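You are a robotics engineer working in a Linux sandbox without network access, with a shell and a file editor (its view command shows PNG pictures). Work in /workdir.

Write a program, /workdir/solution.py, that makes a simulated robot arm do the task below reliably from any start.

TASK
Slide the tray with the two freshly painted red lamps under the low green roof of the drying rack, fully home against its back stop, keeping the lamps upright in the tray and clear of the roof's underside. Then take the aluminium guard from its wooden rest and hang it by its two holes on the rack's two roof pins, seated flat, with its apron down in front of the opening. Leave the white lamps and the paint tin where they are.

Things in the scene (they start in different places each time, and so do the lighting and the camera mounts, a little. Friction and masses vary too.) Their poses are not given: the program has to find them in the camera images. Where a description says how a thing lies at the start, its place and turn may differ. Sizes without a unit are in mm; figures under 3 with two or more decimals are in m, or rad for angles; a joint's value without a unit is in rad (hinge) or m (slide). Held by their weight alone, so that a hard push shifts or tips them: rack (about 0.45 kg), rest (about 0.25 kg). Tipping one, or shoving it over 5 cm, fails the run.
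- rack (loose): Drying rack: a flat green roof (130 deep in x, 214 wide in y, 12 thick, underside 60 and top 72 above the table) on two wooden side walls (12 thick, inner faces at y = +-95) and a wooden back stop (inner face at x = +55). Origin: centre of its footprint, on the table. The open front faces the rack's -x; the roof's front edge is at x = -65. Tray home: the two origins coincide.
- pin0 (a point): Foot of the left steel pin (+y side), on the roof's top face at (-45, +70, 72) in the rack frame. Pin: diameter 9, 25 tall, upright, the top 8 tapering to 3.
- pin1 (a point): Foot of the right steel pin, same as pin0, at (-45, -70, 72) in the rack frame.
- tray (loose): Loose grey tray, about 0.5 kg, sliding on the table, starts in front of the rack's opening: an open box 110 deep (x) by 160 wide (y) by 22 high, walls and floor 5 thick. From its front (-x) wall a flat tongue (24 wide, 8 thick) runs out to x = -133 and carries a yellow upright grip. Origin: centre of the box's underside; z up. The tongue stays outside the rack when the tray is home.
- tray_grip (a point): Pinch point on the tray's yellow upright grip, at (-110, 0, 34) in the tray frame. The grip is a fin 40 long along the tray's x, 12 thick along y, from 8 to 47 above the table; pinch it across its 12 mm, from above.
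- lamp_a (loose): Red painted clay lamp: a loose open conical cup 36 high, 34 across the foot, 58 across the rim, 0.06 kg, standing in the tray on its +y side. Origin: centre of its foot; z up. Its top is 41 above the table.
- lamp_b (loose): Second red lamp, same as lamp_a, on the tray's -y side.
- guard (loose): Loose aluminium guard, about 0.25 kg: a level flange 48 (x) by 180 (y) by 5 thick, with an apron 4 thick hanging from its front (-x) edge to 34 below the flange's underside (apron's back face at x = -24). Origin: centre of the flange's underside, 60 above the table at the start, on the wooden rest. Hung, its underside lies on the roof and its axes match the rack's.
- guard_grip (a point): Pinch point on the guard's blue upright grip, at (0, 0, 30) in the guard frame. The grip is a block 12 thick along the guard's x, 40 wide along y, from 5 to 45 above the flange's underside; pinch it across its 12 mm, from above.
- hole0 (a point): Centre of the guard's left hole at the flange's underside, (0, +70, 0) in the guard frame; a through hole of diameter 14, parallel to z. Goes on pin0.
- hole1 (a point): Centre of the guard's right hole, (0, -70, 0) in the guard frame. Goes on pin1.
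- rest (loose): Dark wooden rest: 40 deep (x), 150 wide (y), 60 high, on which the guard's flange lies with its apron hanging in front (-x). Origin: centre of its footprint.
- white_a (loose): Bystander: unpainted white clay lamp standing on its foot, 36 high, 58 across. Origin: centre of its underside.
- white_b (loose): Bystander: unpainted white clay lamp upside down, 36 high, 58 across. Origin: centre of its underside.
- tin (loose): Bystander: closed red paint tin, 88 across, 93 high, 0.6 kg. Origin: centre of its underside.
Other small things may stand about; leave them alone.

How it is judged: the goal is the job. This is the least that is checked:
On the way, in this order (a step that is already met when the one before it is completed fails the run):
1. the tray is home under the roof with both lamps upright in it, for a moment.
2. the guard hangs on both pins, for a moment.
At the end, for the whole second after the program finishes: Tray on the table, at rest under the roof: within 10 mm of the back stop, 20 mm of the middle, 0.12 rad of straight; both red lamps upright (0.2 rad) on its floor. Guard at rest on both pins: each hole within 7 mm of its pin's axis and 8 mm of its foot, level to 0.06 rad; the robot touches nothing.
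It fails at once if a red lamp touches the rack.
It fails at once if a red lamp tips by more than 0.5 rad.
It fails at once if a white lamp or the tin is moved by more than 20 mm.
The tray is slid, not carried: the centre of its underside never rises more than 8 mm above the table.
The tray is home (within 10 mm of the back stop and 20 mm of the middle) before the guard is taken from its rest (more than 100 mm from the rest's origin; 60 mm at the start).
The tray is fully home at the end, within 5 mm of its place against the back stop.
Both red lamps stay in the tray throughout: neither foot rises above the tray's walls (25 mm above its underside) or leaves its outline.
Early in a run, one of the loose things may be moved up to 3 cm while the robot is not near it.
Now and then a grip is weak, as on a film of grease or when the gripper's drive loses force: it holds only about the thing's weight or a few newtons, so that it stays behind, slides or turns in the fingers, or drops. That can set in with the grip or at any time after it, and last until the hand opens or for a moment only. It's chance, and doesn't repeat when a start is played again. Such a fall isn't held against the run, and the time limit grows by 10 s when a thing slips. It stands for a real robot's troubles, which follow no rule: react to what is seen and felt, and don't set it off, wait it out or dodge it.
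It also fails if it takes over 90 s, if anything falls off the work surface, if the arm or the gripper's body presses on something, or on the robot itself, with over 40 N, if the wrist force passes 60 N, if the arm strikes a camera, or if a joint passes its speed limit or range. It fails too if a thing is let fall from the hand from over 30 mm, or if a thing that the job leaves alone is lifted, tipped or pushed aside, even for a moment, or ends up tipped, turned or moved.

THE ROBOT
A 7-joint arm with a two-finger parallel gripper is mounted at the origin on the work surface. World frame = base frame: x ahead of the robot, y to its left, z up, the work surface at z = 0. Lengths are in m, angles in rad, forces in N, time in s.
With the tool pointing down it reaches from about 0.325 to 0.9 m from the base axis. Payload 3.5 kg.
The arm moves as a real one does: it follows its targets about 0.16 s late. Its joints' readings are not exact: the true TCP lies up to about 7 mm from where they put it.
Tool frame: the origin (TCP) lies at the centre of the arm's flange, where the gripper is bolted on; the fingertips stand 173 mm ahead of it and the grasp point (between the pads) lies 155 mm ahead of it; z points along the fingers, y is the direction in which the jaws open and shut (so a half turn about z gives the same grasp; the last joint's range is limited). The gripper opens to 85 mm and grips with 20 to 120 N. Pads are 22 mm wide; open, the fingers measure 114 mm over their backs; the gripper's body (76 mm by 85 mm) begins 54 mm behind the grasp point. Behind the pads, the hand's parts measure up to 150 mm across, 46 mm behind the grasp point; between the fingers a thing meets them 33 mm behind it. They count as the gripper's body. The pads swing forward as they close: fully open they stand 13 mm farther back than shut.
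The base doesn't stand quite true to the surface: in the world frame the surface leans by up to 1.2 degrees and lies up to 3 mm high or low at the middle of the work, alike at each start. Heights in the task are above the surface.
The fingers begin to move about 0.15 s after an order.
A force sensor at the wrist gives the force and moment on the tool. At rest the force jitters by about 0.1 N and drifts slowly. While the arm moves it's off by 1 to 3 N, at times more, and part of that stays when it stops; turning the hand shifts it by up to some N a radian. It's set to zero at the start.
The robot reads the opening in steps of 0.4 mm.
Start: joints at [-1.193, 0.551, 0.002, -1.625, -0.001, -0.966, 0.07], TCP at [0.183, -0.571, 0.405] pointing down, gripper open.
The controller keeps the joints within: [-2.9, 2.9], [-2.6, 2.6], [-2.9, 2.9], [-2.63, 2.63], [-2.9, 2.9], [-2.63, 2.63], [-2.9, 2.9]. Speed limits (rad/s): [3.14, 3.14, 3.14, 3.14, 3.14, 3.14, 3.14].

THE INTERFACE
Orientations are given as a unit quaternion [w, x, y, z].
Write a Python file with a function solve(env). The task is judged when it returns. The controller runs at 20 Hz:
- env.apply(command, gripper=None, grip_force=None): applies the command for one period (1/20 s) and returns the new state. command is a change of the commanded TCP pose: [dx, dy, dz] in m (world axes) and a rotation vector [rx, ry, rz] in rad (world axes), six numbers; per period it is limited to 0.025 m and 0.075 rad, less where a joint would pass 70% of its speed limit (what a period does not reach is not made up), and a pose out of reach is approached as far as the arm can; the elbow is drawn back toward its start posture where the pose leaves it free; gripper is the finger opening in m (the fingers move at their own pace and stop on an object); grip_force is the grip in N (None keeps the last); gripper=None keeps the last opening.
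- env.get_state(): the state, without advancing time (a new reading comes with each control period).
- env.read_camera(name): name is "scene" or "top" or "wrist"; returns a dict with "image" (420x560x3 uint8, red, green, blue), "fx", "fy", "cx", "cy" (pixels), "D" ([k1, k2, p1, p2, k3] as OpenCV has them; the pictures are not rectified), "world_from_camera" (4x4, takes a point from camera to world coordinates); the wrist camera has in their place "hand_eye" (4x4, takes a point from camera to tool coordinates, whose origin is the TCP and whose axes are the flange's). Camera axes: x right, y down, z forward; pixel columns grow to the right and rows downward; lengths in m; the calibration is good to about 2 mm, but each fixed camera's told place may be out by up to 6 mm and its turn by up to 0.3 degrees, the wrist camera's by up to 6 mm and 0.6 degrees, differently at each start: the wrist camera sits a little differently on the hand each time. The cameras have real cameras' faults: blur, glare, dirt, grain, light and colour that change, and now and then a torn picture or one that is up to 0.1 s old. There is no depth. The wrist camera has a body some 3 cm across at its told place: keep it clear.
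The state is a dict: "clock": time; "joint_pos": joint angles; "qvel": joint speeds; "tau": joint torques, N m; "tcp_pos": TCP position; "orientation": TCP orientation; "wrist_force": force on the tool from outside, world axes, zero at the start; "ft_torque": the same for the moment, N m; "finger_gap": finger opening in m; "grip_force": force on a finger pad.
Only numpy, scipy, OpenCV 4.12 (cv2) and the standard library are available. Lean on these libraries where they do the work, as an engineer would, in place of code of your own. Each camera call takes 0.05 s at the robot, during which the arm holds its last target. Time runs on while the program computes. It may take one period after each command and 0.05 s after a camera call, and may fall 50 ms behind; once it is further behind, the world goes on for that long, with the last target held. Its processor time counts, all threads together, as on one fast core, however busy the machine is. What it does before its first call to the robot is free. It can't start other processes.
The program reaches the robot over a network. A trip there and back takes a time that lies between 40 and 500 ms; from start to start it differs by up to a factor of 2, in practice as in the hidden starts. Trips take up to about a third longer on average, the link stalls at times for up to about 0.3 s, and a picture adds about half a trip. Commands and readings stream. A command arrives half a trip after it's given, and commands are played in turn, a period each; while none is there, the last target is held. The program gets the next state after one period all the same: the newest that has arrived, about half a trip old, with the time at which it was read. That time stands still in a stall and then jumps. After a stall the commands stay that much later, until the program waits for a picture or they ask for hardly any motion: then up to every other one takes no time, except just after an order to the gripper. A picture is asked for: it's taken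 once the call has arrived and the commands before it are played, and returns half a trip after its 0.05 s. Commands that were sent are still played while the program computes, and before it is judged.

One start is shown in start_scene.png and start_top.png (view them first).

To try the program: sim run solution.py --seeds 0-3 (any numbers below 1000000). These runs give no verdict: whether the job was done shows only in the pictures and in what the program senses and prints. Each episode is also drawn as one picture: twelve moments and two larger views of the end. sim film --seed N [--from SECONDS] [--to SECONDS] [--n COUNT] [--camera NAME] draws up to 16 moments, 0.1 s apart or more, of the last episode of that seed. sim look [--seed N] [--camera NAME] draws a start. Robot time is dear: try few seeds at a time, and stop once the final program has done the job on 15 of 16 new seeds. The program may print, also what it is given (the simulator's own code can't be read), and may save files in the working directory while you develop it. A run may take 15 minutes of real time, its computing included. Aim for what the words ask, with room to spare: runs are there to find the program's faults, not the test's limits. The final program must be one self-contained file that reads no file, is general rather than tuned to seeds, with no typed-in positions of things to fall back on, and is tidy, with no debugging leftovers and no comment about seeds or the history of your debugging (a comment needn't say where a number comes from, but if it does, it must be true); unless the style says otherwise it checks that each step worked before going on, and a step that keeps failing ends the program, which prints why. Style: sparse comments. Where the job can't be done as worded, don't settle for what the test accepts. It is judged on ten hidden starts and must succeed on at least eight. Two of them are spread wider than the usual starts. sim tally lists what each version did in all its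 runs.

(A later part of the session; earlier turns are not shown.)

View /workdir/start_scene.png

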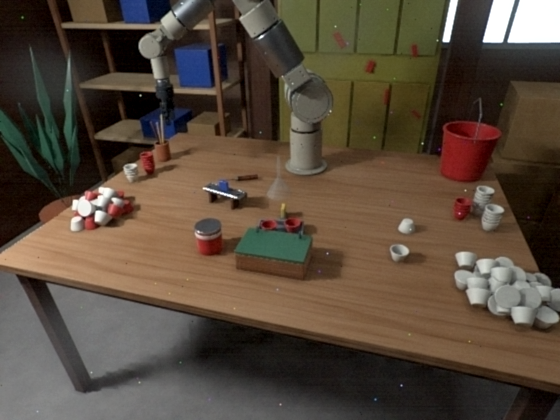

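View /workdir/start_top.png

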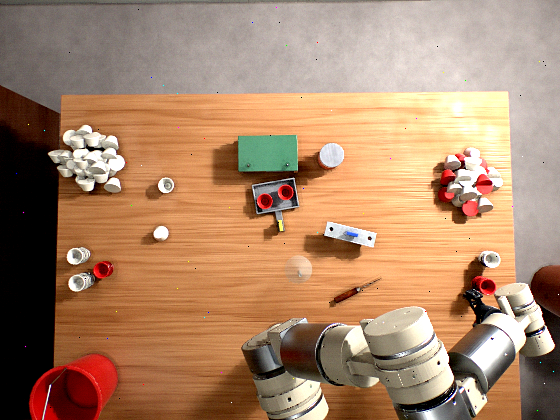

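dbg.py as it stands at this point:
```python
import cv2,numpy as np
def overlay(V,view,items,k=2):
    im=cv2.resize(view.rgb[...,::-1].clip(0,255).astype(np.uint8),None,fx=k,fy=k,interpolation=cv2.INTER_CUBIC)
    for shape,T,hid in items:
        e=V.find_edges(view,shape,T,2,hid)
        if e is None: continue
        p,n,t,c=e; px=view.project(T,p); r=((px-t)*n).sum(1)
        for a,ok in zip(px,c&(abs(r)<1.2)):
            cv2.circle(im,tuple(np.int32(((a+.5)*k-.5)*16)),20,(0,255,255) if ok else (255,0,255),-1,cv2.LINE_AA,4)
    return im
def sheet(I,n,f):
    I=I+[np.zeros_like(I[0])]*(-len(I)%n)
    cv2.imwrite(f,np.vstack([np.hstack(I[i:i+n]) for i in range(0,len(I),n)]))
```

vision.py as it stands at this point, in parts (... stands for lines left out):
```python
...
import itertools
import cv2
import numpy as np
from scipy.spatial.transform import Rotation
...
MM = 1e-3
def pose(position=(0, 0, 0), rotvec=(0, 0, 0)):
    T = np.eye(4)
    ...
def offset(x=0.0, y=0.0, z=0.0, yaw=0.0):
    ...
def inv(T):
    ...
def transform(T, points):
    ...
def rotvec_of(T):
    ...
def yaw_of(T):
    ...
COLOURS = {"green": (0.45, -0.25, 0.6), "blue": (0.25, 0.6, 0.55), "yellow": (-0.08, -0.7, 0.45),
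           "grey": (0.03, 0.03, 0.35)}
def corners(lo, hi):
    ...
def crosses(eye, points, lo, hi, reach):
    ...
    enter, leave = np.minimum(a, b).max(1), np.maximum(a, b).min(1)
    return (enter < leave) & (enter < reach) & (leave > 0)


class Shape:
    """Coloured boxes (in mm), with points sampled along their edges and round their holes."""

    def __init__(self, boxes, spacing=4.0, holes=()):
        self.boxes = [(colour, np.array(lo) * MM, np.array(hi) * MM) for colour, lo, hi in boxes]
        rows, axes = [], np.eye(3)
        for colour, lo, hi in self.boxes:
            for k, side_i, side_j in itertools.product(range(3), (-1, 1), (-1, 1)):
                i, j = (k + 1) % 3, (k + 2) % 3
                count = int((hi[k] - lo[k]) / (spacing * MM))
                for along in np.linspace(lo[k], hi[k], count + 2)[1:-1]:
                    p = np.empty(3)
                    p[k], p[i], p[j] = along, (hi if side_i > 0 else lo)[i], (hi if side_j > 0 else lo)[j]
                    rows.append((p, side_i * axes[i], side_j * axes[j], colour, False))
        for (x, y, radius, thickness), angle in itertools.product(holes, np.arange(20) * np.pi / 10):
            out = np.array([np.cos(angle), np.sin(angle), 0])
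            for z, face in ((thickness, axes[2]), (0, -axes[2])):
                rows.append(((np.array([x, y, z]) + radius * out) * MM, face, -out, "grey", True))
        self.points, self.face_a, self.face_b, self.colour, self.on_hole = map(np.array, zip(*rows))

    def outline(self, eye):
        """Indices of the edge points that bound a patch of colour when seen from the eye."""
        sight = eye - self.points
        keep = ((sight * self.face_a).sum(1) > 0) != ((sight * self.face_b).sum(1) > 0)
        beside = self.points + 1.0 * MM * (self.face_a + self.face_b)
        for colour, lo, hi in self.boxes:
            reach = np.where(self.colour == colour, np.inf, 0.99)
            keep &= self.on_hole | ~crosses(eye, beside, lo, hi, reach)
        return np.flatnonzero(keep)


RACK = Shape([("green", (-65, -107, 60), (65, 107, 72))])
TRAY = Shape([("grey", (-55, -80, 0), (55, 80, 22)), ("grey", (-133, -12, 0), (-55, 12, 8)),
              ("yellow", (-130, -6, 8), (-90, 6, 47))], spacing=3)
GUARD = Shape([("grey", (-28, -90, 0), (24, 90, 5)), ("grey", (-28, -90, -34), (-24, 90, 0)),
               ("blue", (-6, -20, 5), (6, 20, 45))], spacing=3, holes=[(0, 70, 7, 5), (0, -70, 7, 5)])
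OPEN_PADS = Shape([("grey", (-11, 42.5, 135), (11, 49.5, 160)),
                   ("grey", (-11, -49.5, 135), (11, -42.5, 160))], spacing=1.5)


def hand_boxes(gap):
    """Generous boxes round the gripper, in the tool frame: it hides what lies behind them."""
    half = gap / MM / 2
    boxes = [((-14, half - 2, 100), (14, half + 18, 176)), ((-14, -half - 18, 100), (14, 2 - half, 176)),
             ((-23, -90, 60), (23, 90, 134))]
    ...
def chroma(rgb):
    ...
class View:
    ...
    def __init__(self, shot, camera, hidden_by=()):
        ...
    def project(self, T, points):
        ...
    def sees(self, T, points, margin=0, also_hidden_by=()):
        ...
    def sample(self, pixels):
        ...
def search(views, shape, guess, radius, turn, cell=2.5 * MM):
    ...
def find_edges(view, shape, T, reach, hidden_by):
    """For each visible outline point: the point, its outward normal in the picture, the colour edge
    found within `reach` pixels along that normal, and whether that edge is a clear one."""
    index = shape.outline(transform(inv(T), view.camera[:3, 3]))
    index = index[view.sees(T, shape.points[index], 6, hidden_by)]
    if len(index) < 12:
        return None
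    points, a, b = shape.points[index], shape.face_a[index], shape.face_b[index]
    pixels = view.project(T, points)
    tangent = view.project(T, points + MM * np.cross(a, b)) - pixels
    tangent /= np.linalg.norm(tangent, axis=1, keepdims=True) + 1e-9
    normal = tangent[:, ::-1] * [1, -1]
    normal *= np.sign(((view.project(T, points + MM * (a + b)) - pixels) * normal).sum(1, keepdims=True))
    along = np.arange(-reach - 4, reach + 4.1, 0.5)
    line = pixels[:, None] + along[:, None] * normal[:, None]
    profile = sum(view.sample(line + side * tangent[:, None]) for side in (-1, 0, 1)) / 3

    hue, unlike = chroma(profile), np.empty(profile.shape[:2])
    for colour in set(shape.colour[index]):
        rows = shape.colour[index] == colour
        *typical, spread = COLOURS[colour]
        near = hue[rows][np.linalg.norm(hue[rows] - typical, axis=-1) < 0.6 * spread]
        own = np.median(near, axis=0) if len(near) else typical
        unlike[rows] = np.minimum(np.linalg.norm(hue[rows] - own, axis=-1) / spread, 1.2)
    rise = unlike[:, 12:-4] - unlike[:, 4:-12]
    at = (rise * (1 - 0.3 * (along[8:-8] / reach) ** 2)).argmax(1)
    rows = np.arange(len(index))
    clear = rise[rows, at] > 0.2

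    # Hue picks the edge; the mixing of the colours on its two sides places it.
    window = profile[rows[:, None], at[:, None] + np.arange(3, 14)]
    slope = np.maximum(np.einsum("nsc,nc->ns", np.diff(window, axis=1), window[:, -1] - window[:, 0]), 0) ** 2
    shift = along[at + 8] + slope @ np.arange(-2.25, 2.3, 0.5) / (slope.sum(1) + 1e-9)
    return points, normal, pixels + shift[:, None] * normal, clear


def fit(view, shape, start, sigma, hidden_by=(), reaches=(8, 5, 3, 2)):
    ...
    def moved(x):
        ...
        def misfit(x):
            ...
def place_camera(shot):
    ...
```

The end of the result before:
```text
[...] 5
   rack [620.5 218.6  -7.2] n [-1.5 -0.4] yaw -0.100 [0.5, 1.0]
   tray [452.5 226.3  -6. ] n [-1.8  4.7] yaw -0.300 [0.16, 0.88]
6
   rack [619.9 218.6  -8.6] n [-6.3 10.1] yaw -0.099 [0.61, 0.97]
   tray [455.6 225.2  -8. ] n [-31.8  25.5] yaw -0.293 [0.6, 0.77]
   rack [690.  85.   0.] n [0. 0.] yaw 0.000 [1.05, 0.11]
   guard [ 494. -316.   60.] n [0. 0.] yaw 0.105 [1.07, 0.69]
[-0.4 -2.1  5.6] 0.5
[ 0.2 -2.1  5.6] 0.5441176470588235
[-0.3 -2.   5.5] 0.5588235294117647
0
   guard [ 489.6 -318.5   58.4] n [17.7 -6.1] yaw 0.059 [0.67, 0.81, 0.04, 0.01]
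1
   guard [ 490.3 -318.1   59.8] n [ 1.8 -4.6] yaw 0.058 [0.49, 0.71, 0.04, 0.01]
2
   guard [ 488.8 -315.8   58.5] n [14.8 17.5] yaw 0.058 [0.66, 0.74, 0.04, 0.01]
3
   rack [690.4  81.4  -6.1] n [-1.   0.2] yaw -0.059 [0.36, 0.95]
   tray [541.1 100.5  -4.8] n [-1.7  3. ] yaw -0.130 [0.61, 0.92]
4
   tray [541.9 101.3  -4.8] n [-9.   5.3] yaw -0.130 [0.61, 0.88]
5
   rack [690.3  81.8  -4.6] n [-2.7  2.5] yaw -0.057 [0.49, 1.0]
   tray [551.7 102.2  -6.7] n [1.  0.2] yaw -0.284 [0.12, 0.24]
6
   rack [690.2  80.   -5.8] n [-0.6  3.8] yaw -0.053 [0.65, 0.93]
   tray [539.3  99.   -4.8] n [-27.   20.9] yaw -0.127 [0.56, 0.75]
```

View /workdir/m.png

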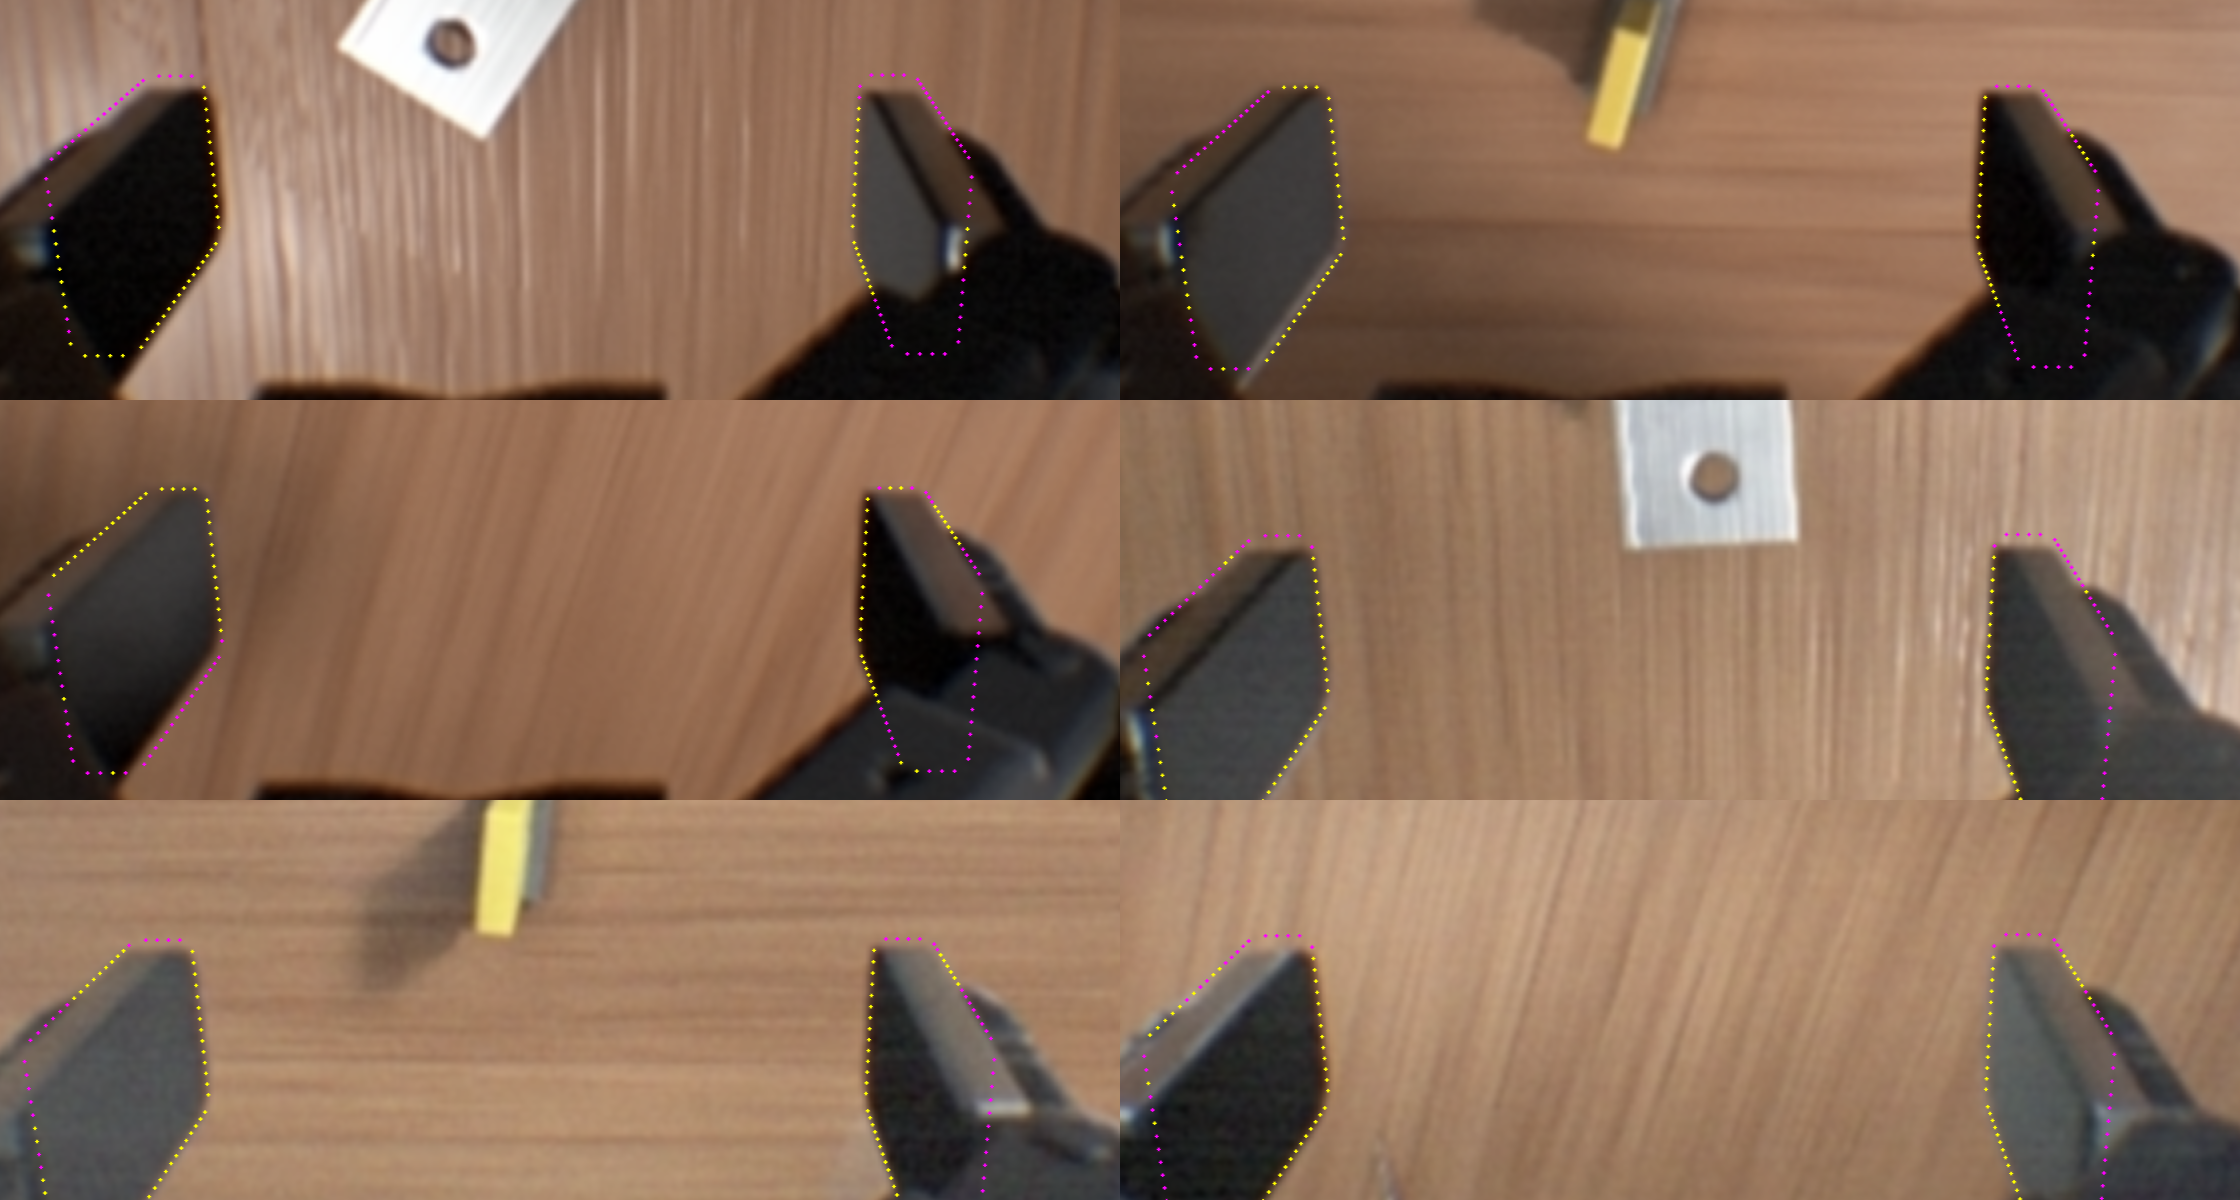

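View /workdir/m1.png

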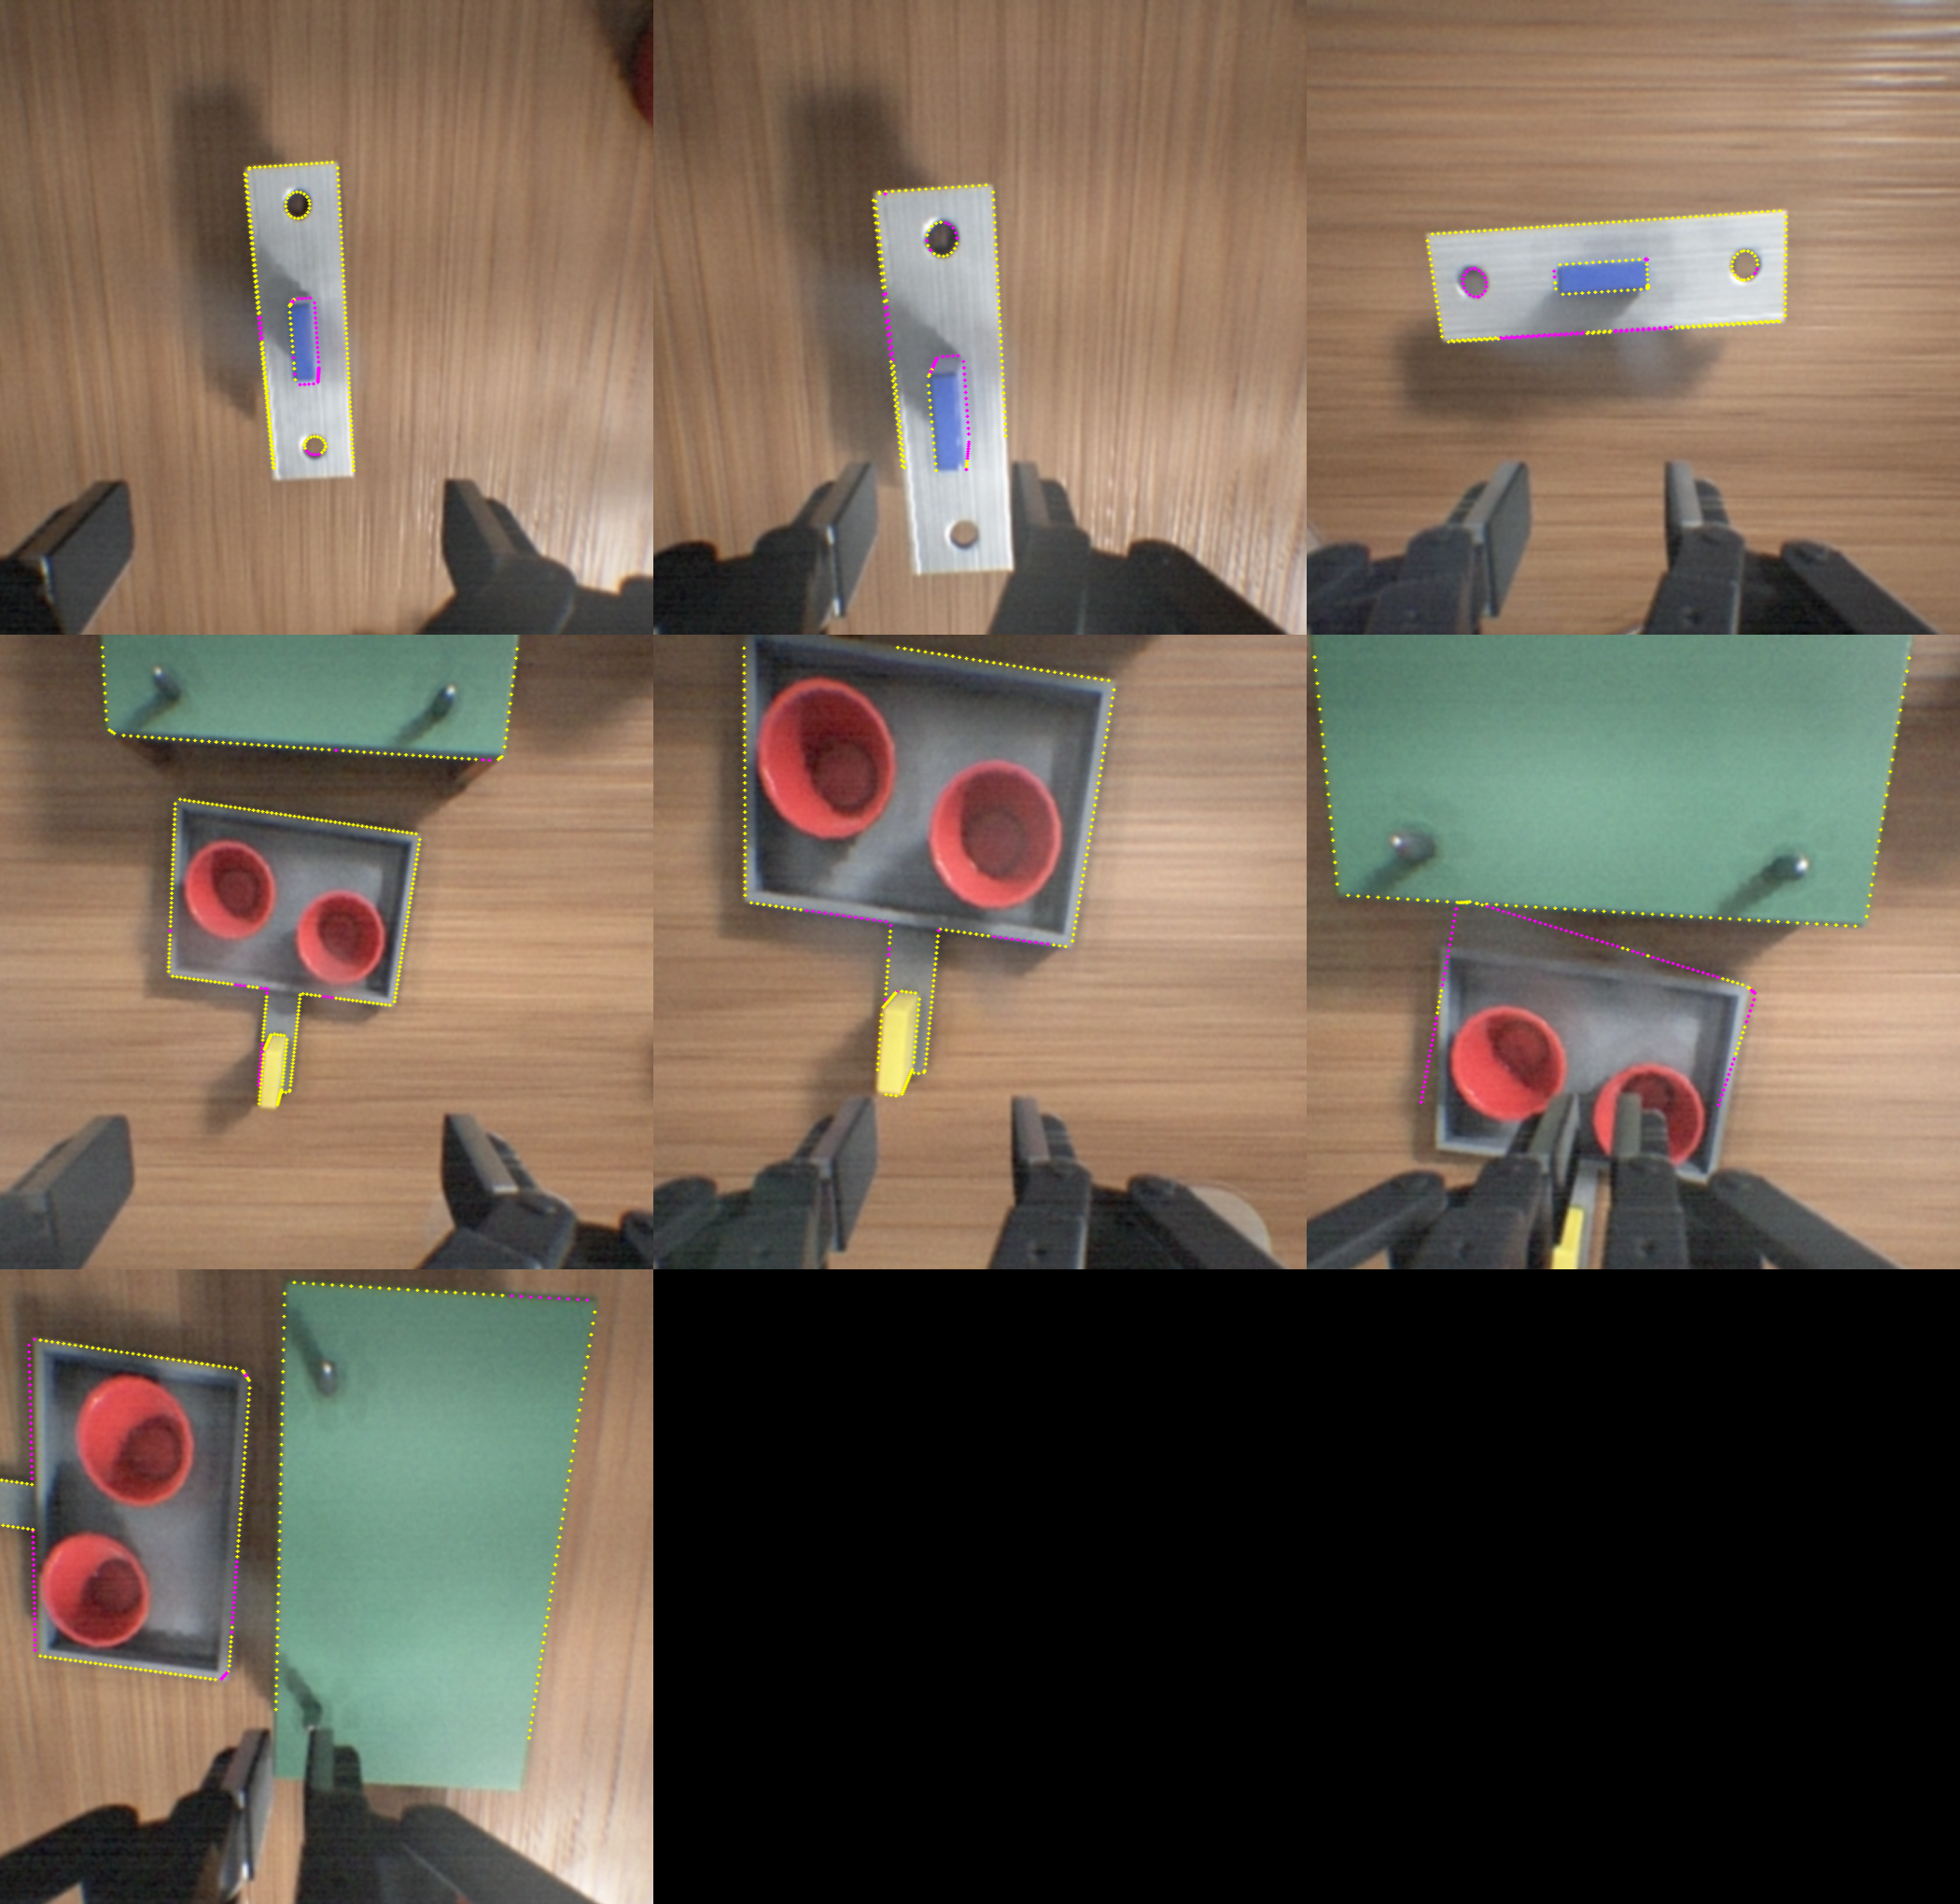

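```bash
cd /workdir; python3 - <<'E'
s=open('vision.py').read()
s=s.replace('''OPEN_PADS = Shape([("grey", (-11, 42.5, 135), (11, 49.5, 160)),
                   ("grey", (-11, -49.5, 135), (11, -42.5, 160))], spacing=1.5)
''','''GUARD_GRIP = Shape([("blue", (-6, -20, 5), (6, 20, 45))])
OPEN_PADS = Shape([("black", (-11, 42.5, 148), (11, 49.5, 160)), ("black", (-11, -49.5, 148), (11, -42.5, 160)),
                   (None, (-16, -90, 100), (16, 90, 148))], spacing=1.2)
''')
s=s.replace('''        for colour, lo, hi in self.boxes:
            for k, side_i''','''        for colour, lo, hi in (box for box in self.boxes if box[0]):
            for k, side_i''')
s=s.replace('''        rows = shape.colour[index] == colour
''','''        rows = shape.colour[index] == colour
        if colour == "black":
            unlike[rows] = np.log(profile[rows].mean(-1) + 60) * 2
            continue
''')
open('vision.py','w').write(s)
E
cat > t2.py <<'E'
import vision as V, pickle,glob,time
from vision import *
from dbg import *
np.set_printoptions(precision=1,suppress=True)
def tcp(s): return pose(s['tcp_pos'],Rotation.from_quat(s['orientation'],scalar_first=True).as_rotvec())
def pr(n,T,*q): print('  ',n,T[:3,3]*1e3,'n',T[:2,2]*1e3,'yaw %.3f'%yaw_of(T),np.round(q,2).tolist())
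pads=[];I=[]
for k,f in enumerate(sorted(glob.glob('data/p_*'))):
    sh,_=pickle.load(open(f,'rb')); W=[c for c in sh if c['name']=='wrist']
    fixed=[View(c,c['world_from_camera']) for c in sh[:2]]
    for vs in (fixed,fixed[:1],fixed[1:]):
        t=time.process_time()
        guard,s=search(vs,GUARD_GRIP,offset(550,0,60),.5,1.2,4*MM); pr('guard',guard,s,time.process_time()-t)
    for c in (W[1],W[4],W[0]):
        he,q=place_camera(c); print((he-c['hand_eye'])[:3,3]*1e3,q)
        pads.append(overlay(V,View(c,he),[(OPEN_PADS,np.eye(4),())],4)[930:1200,480:1600])
    for c in W[1:4]:
        H=tcp(c['state']); v=View(c,H@he,[(H,hand_boxes(c['state']['finger_gap']))])
        for fl in (0,np.pi):
            t=time.process_time()
            g,s=search([v],GUARD,offset(*guard[:3,3]*1e3,fl),.04,np.pi/2); g,q=fit(v,GUARD,g,[.02,.02,.01,.01,.01,.2]); pr('guard',g,s,q,time.process_time()-t)
    c=W[-1];H=tcp(c['state']); v=View(c,H@he,[(H,hand_boxes(c['state']['finger_gap']))])
    g,q=fit(v,TRAY,[offset(456,224,-7,-.299),offset(541,100,-5,-.13)][k],[.02,.02,.01,.004,.004,.2]); pr('tray',g,q)
    I.append(overlay(V,v,[(TRAY,g,())],4)[100:1000,:1120])
cv2.imwrite('m0.png',np.hstack(I))
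sheet(pads,2,'m.png')
c0=W[0]
for f in sorted(glob.glob('looks/wrist*')):
    c=dict(c0,image=cv2.imread(f)[...,::-1]); he,q=place_camera(c); print(f,(he-c['hand_eye'])[:3,3]*1e3,q)
E
python3 t2.py
```

View /workdir/m.png

View /workdir/m0.png

```text
   guard [ 418. -240.   60.] n [0. 0.] yaw -0.480 [0.41, 0.13]
   guard [ 418. -240.   60.] n [0. 0.] yaw -0.480 [0.32, 0.06]
   guard [ 406. -252.   60.] n [0. 0.] yaw -0.960 [0.12, 0.06]
[-3.6 -1.1 -0.3] 1.0
[-3.7 -1.1  0.5] 0.9166666666666666
[-2.  -2.6 -3.5] 0.8333333333333334
   guard [ 413.  -244.6   57.9] n [0.1 6.1] yaw -0.597 [0.74, 0.93, 0.13]
   guard [ 409.8 -242.5   59.1] n [0.3 4.2] yaw 2.544 [0.7, 0.71, 0.13]
   guard [ 413.4 -244.4   56.8] n [-4.2  3.4] yaw -0.597 [0.47, 0.89, 0.13]
   guard [ 410.  -242.4   59.8] n [-2.1  0.9] yaw 2.544 [0.46, 0.68, 0.12]
   guard [ 415.7 -246.2   59.4] n [ 1.8 -0.8] yaw -0.596 [0.8, 0.91, 0.13]
   guard [ 412.7 -244.1   58.9] n [-1.4  0.9] yaw 2.546 [0.76, 0.73, 0.13]
   tray [454.6 227.8  -6.2] n [-0.6  1.2] yaw -0.292 [0.69]
   guard [ 494. -320.   60.] n [0. 0.] yaw 0.000 [0.99, 0.13]
   guard [ 494. -320.   60.] n [0. 0.] yaw 0.240 [0.58, 0.07]
   guard [ 506. -312.   60.] n [0. 0.] yaw -0.480 [0.61, 0.07]
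[3.4 1.2 1.3] 0.875
[ 3.2 -3.3  1.5] 0.875
[ 4.1 -4.5 -0.4] 0.75
   guard [ 487.2 -314.1   64.6] n [ 7.  -0.1] yaw 0.058 [0.73, 0.81, 0.14]
   guard [ 483.3 -314.4   64.2] n [0.5 1.8] yaw -3.082 [0.71, 0.75, 0.13]
   guard [ 487.9 -313.6   65.2] n [-0.6  0.2] yaw 0.058 [0.54, 0.7, 0.14]
   guard [ 484.  -313.6   63.5] n [ 1.8 -0.3] yaw -3.081 [0.53, 0.69, 0.13]
   guard [ 493.3 -313.5   64.2] n [ 8.2 10.1] yaw 0.058 [0.67, 0.75, 0.13]
   guard [ 489.5 -313.9   64.2] n [-3.1  4.9] yaw -3.083 [0.63, 0.68, 0.13]
   tray [540.2 103.    1.5] n [-1.1  2.7] yaw -0.131 [0.75]
looks/wrist_11.png [ 5.  -1.5  0.8] 0.9444444444444444
looks/wrist_13.png [ 7.1 -1.  -7.9] 0.7142857142857143
looks/wrist_16.png [ 6.2 -0.5  0.7] 0.8333333333333334
looks/wrist_18.png [ 6.5 -2.5  2.1] 0.7777777777777778
looks/wrist_32.png [ 3.3 -1.4 -1.3] 0.8571428571428571
looks/wrist_37.png [ 5.8 -0.8 -8.7] 0.7857142857142857
```

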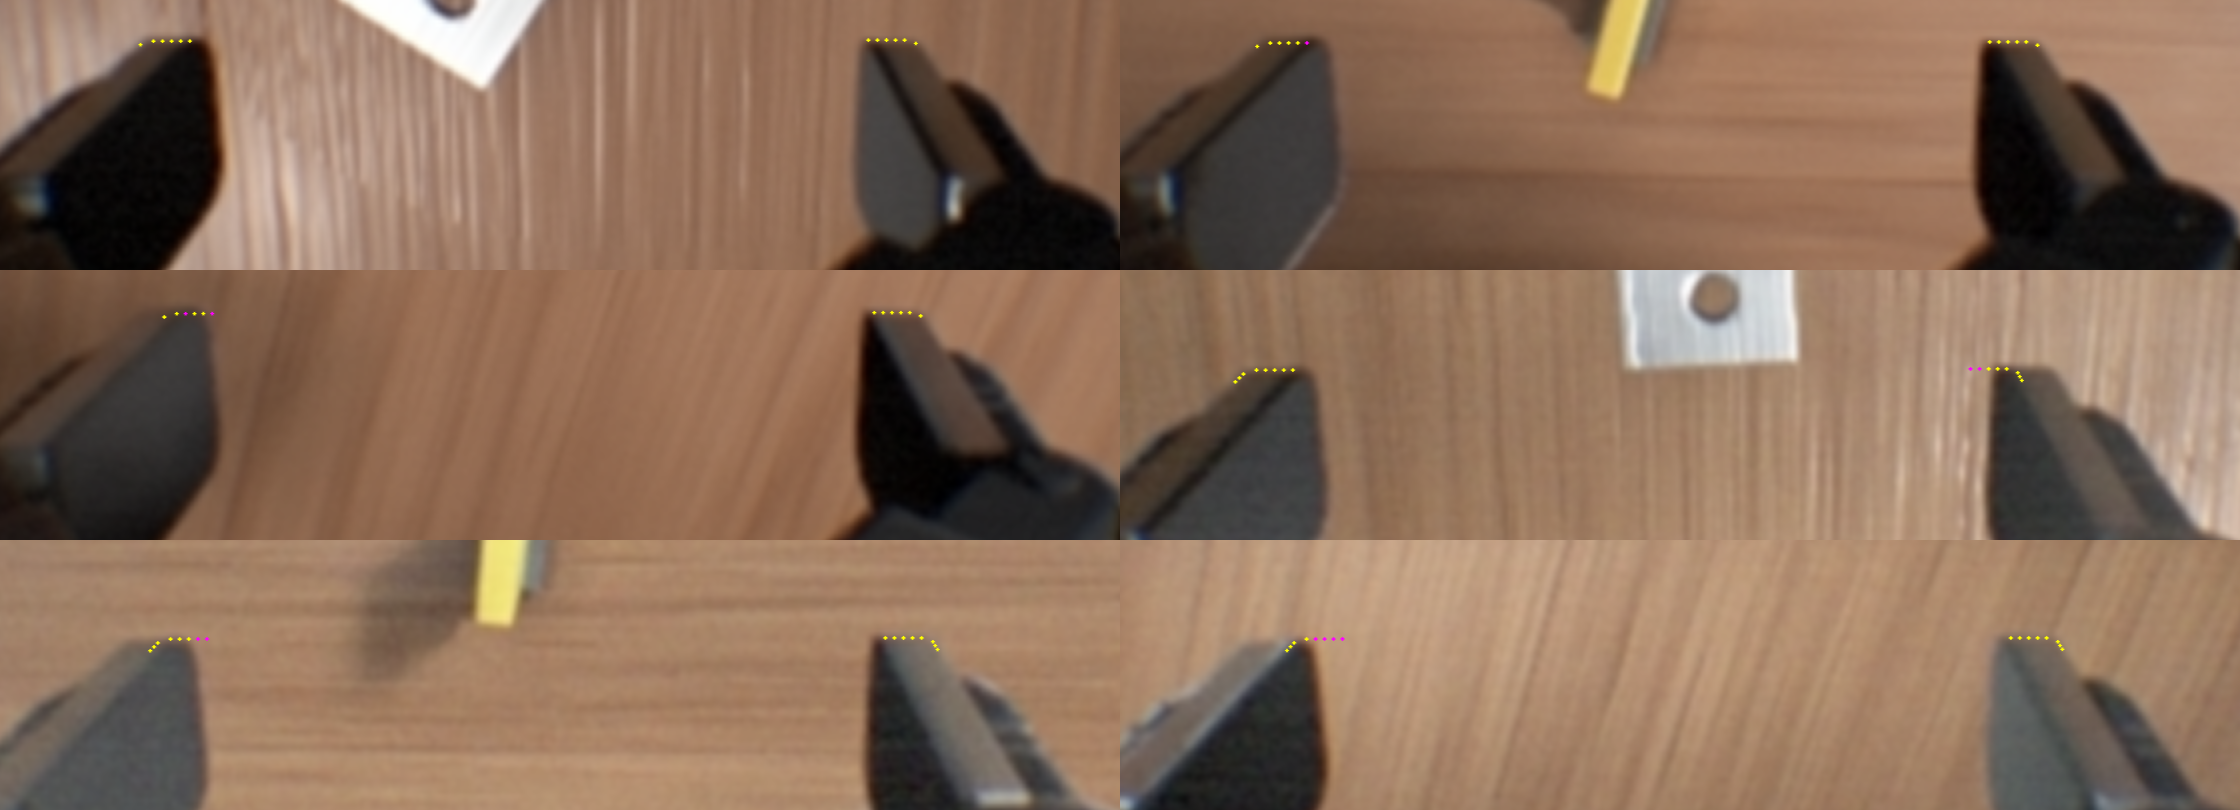

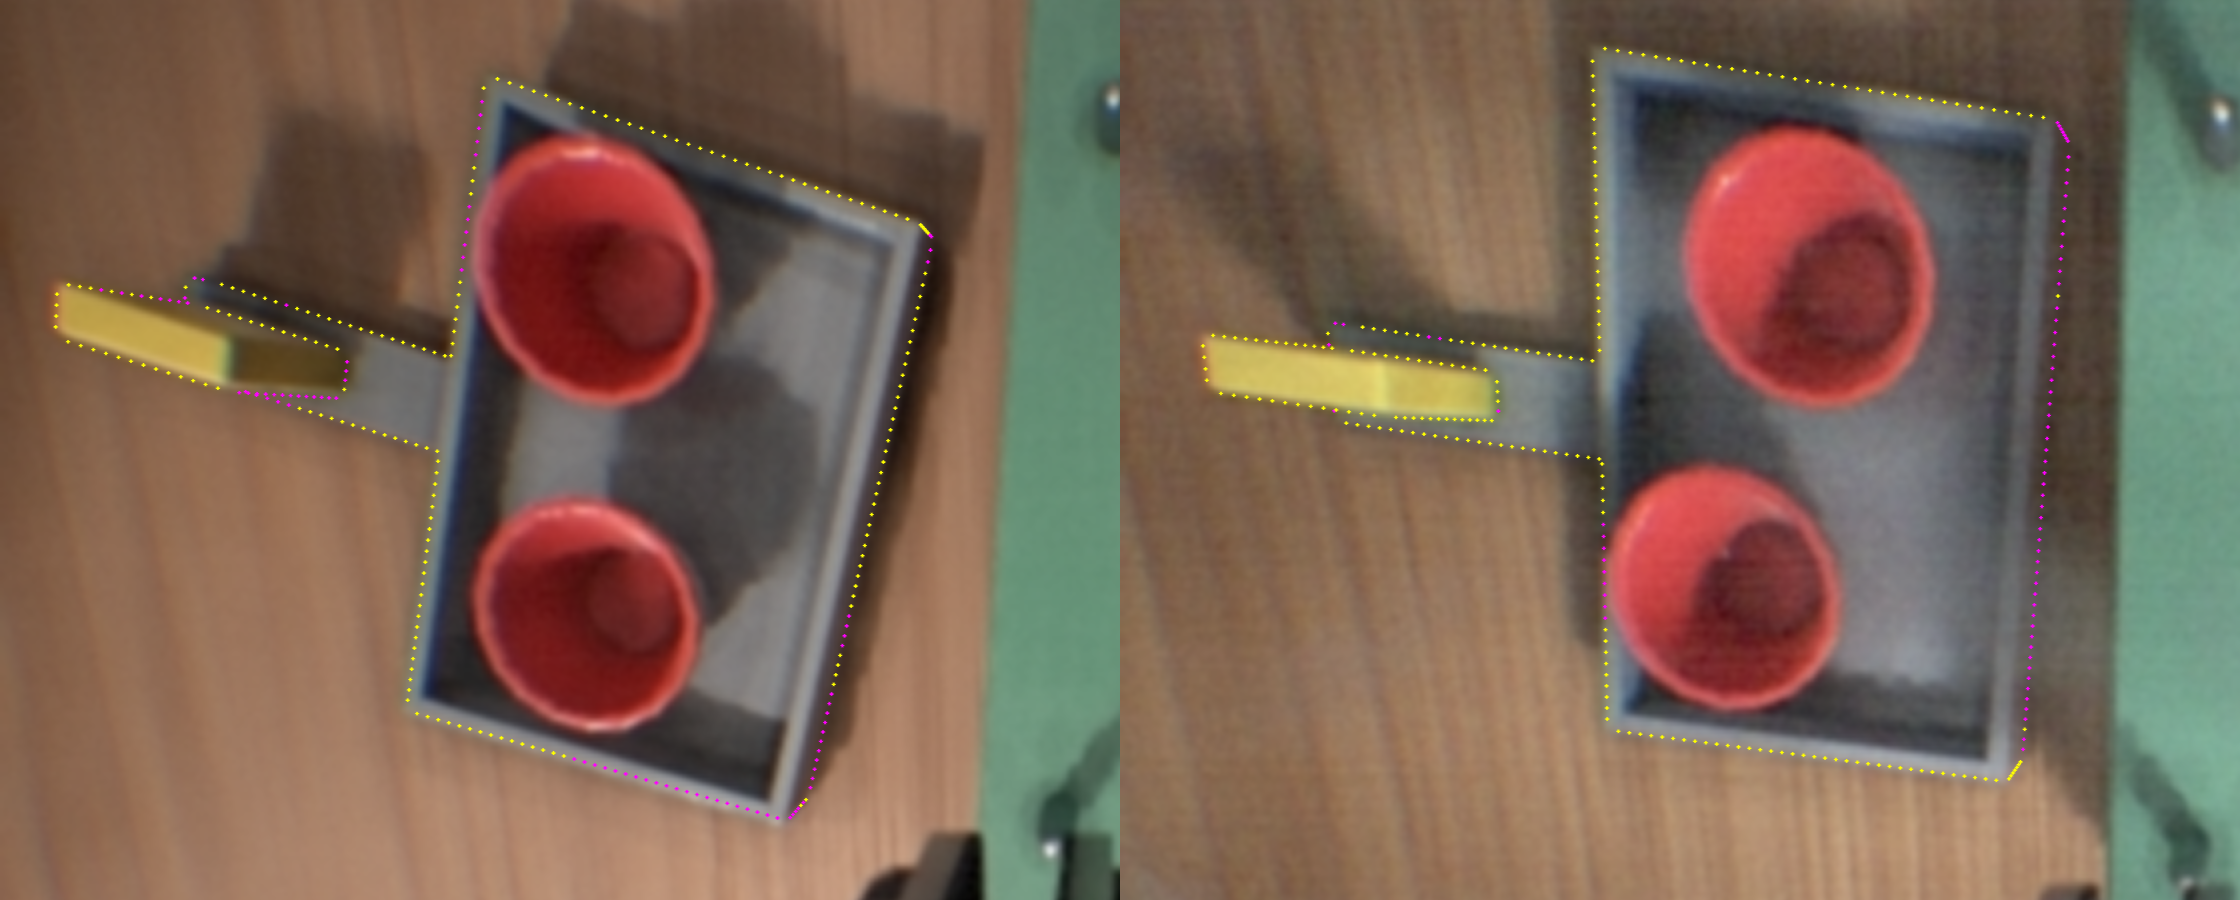

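```bash
cd /workdir; python3 - <<'E'
s=open('vision.py').read()
s=s.replace('''OPEN_PADS = Shape([("black", (-11, 42.5, 148), (11, 49.5, 160)), ("black", (-11, -49.5, 148), (11, -42.5, 160)),
                   (None, (-16, -90, 100), (16, 90, 148))], spacing=1.2)
''','''PAD_TIPS = Shape([("black", (-11, 42.5, 157), (11, 49.5, 160)), ("black", (-11, -49.5, 157), (11, -42.5, 160))],
                 spacing=1.0, only=lambda p: p[2] > 159.9 * MM and p[0] > -7 * MM)
''').replace('OPEN_PADS','PAD_TIPS')
s=s.replace('(box for box in self.boxes if box[0])','self.boxes')
s=s.replace('holes=()):','holes=(), only=lambda p: True):')
s=s.replace('''        self.points, self.face_a,''','''        rows = [row for row in rows if only(row[0])]
        self.points, self.face_a,''')
open('vision.py','w').write(s)
E
sed -i 's/OPEN_PADS/PAD_TIPS/' t2.py; python3 t2.py
```

View /workdir/m.png

```text
   guard [ 418. -240.   60.] n [0. 0.] yaw -0.480 [0.41, 0.15]
   guard [ 418. -240.   60.] n [0. 0.] yaw -0.480 [0.32, 0.06]
   guard [ 406. -252.   60.] n [0. 0.] yaw -0.960 [0.12, 0.07]
[-2.6 -1.7 -2.7] 1.0
[-2.7 -1.7 -1.9] 0.9791666666666666
[-2.9 -1.8 -1.3] 1.0
   guard [ 413.9 -245.6   55.7] n [0.  6.1] yaw -0.597 [0.74, 0.93, 0.13]
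   guard [ 410.7 -243.4   56.7] n [-0.4  4. ] yaw 2.544 [0.7, 0.71, 0.13]
   guard [ 414.3 -245.4   54.6] n [-4.2  3.5] yaw -0.597 [0.46, 0.89, 0.13]
   guard [ 410.9 -243.3   57.6] n [-2.1  0.8] yaw 2.544 [0.46, 0.68, 0.13]
   guard [ 414.8 -247.    57.2] n [ 1.8 -0.7] yaw -0.596 [0.79, 0.9, 0.13]
   guard [ 411.7 -245.    56.7] n [-1.2  0.6] yaw 2.546 [0.75, 0.73, 0.14]
   tray [455.5 226.9  -8.3] n [-0.6  1.2] yaw -0.292 [0.7]
   guard [ 494. -320.   60.] n [0. 0.] yaw 0.000 [0.99, 0.13]
   guard [ 494. -320.   60.] n [0. 0.] yaw 0.240 [0.58, 0.06]
   guard [ 506. -312.   60.] n [0. 0.] yaw -0.480 [0.61, 0.06]
[ 1.7 -2.   4.8] 1.0
[ 1.8 -1.9  4.8] 1.0
[ 1.6 -2.1  5.2] 0.9583333333333334
   guard [ 489.6 -316.6   59.1] n [ 6.9 -0.3] yaw 0.058 [0.72, 0.81, 0.13]
   guard [ 485.8 -316.8   58.6] n [0.5 1.7] yaw -3.082 [0.7, 0.75, 0.14]
   guard [ 490.3 -316.1   59.2] n [-0.7  0.7] yaw 0.057 [0.55, 0.68, 0.13]
   guard [ 486.4 -316.1   58. ] n [ 1.9 -0.2] yaw -3.082 [0.53, 0.68, 0.14]
   guard [ 490.8 -315.9   58.6] n [ 9.  10.9] yaw 0.058 [0.66, 0.75, 0.13]
   guard [ 487.  -316.3   58.6] n [-3.1  4.9] yaw -3.083 [0.61, 0.68, 0.13]
   tray [542.6 100.5  -4.1] n [-1.2  2.7] yaw -0.131 [0.75]
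looks/wrist_11.png [ 6.4 -2.1 -1.4] 1.0
looks/wrist_13.png [ 1.7 -3.4  3.4] 1.0
looks/wrist_16.png [4.6 0.7 3.9] 1.0
looks/wrist_18.png [ 5.  -1.1  5. ] 1.0
looks/wrist_32.png [1.2 0.5 3.4] 0.9583333333333334
looks/wrist_37.png [ 3.   1.  -2.6] 0.9583333333333334
```

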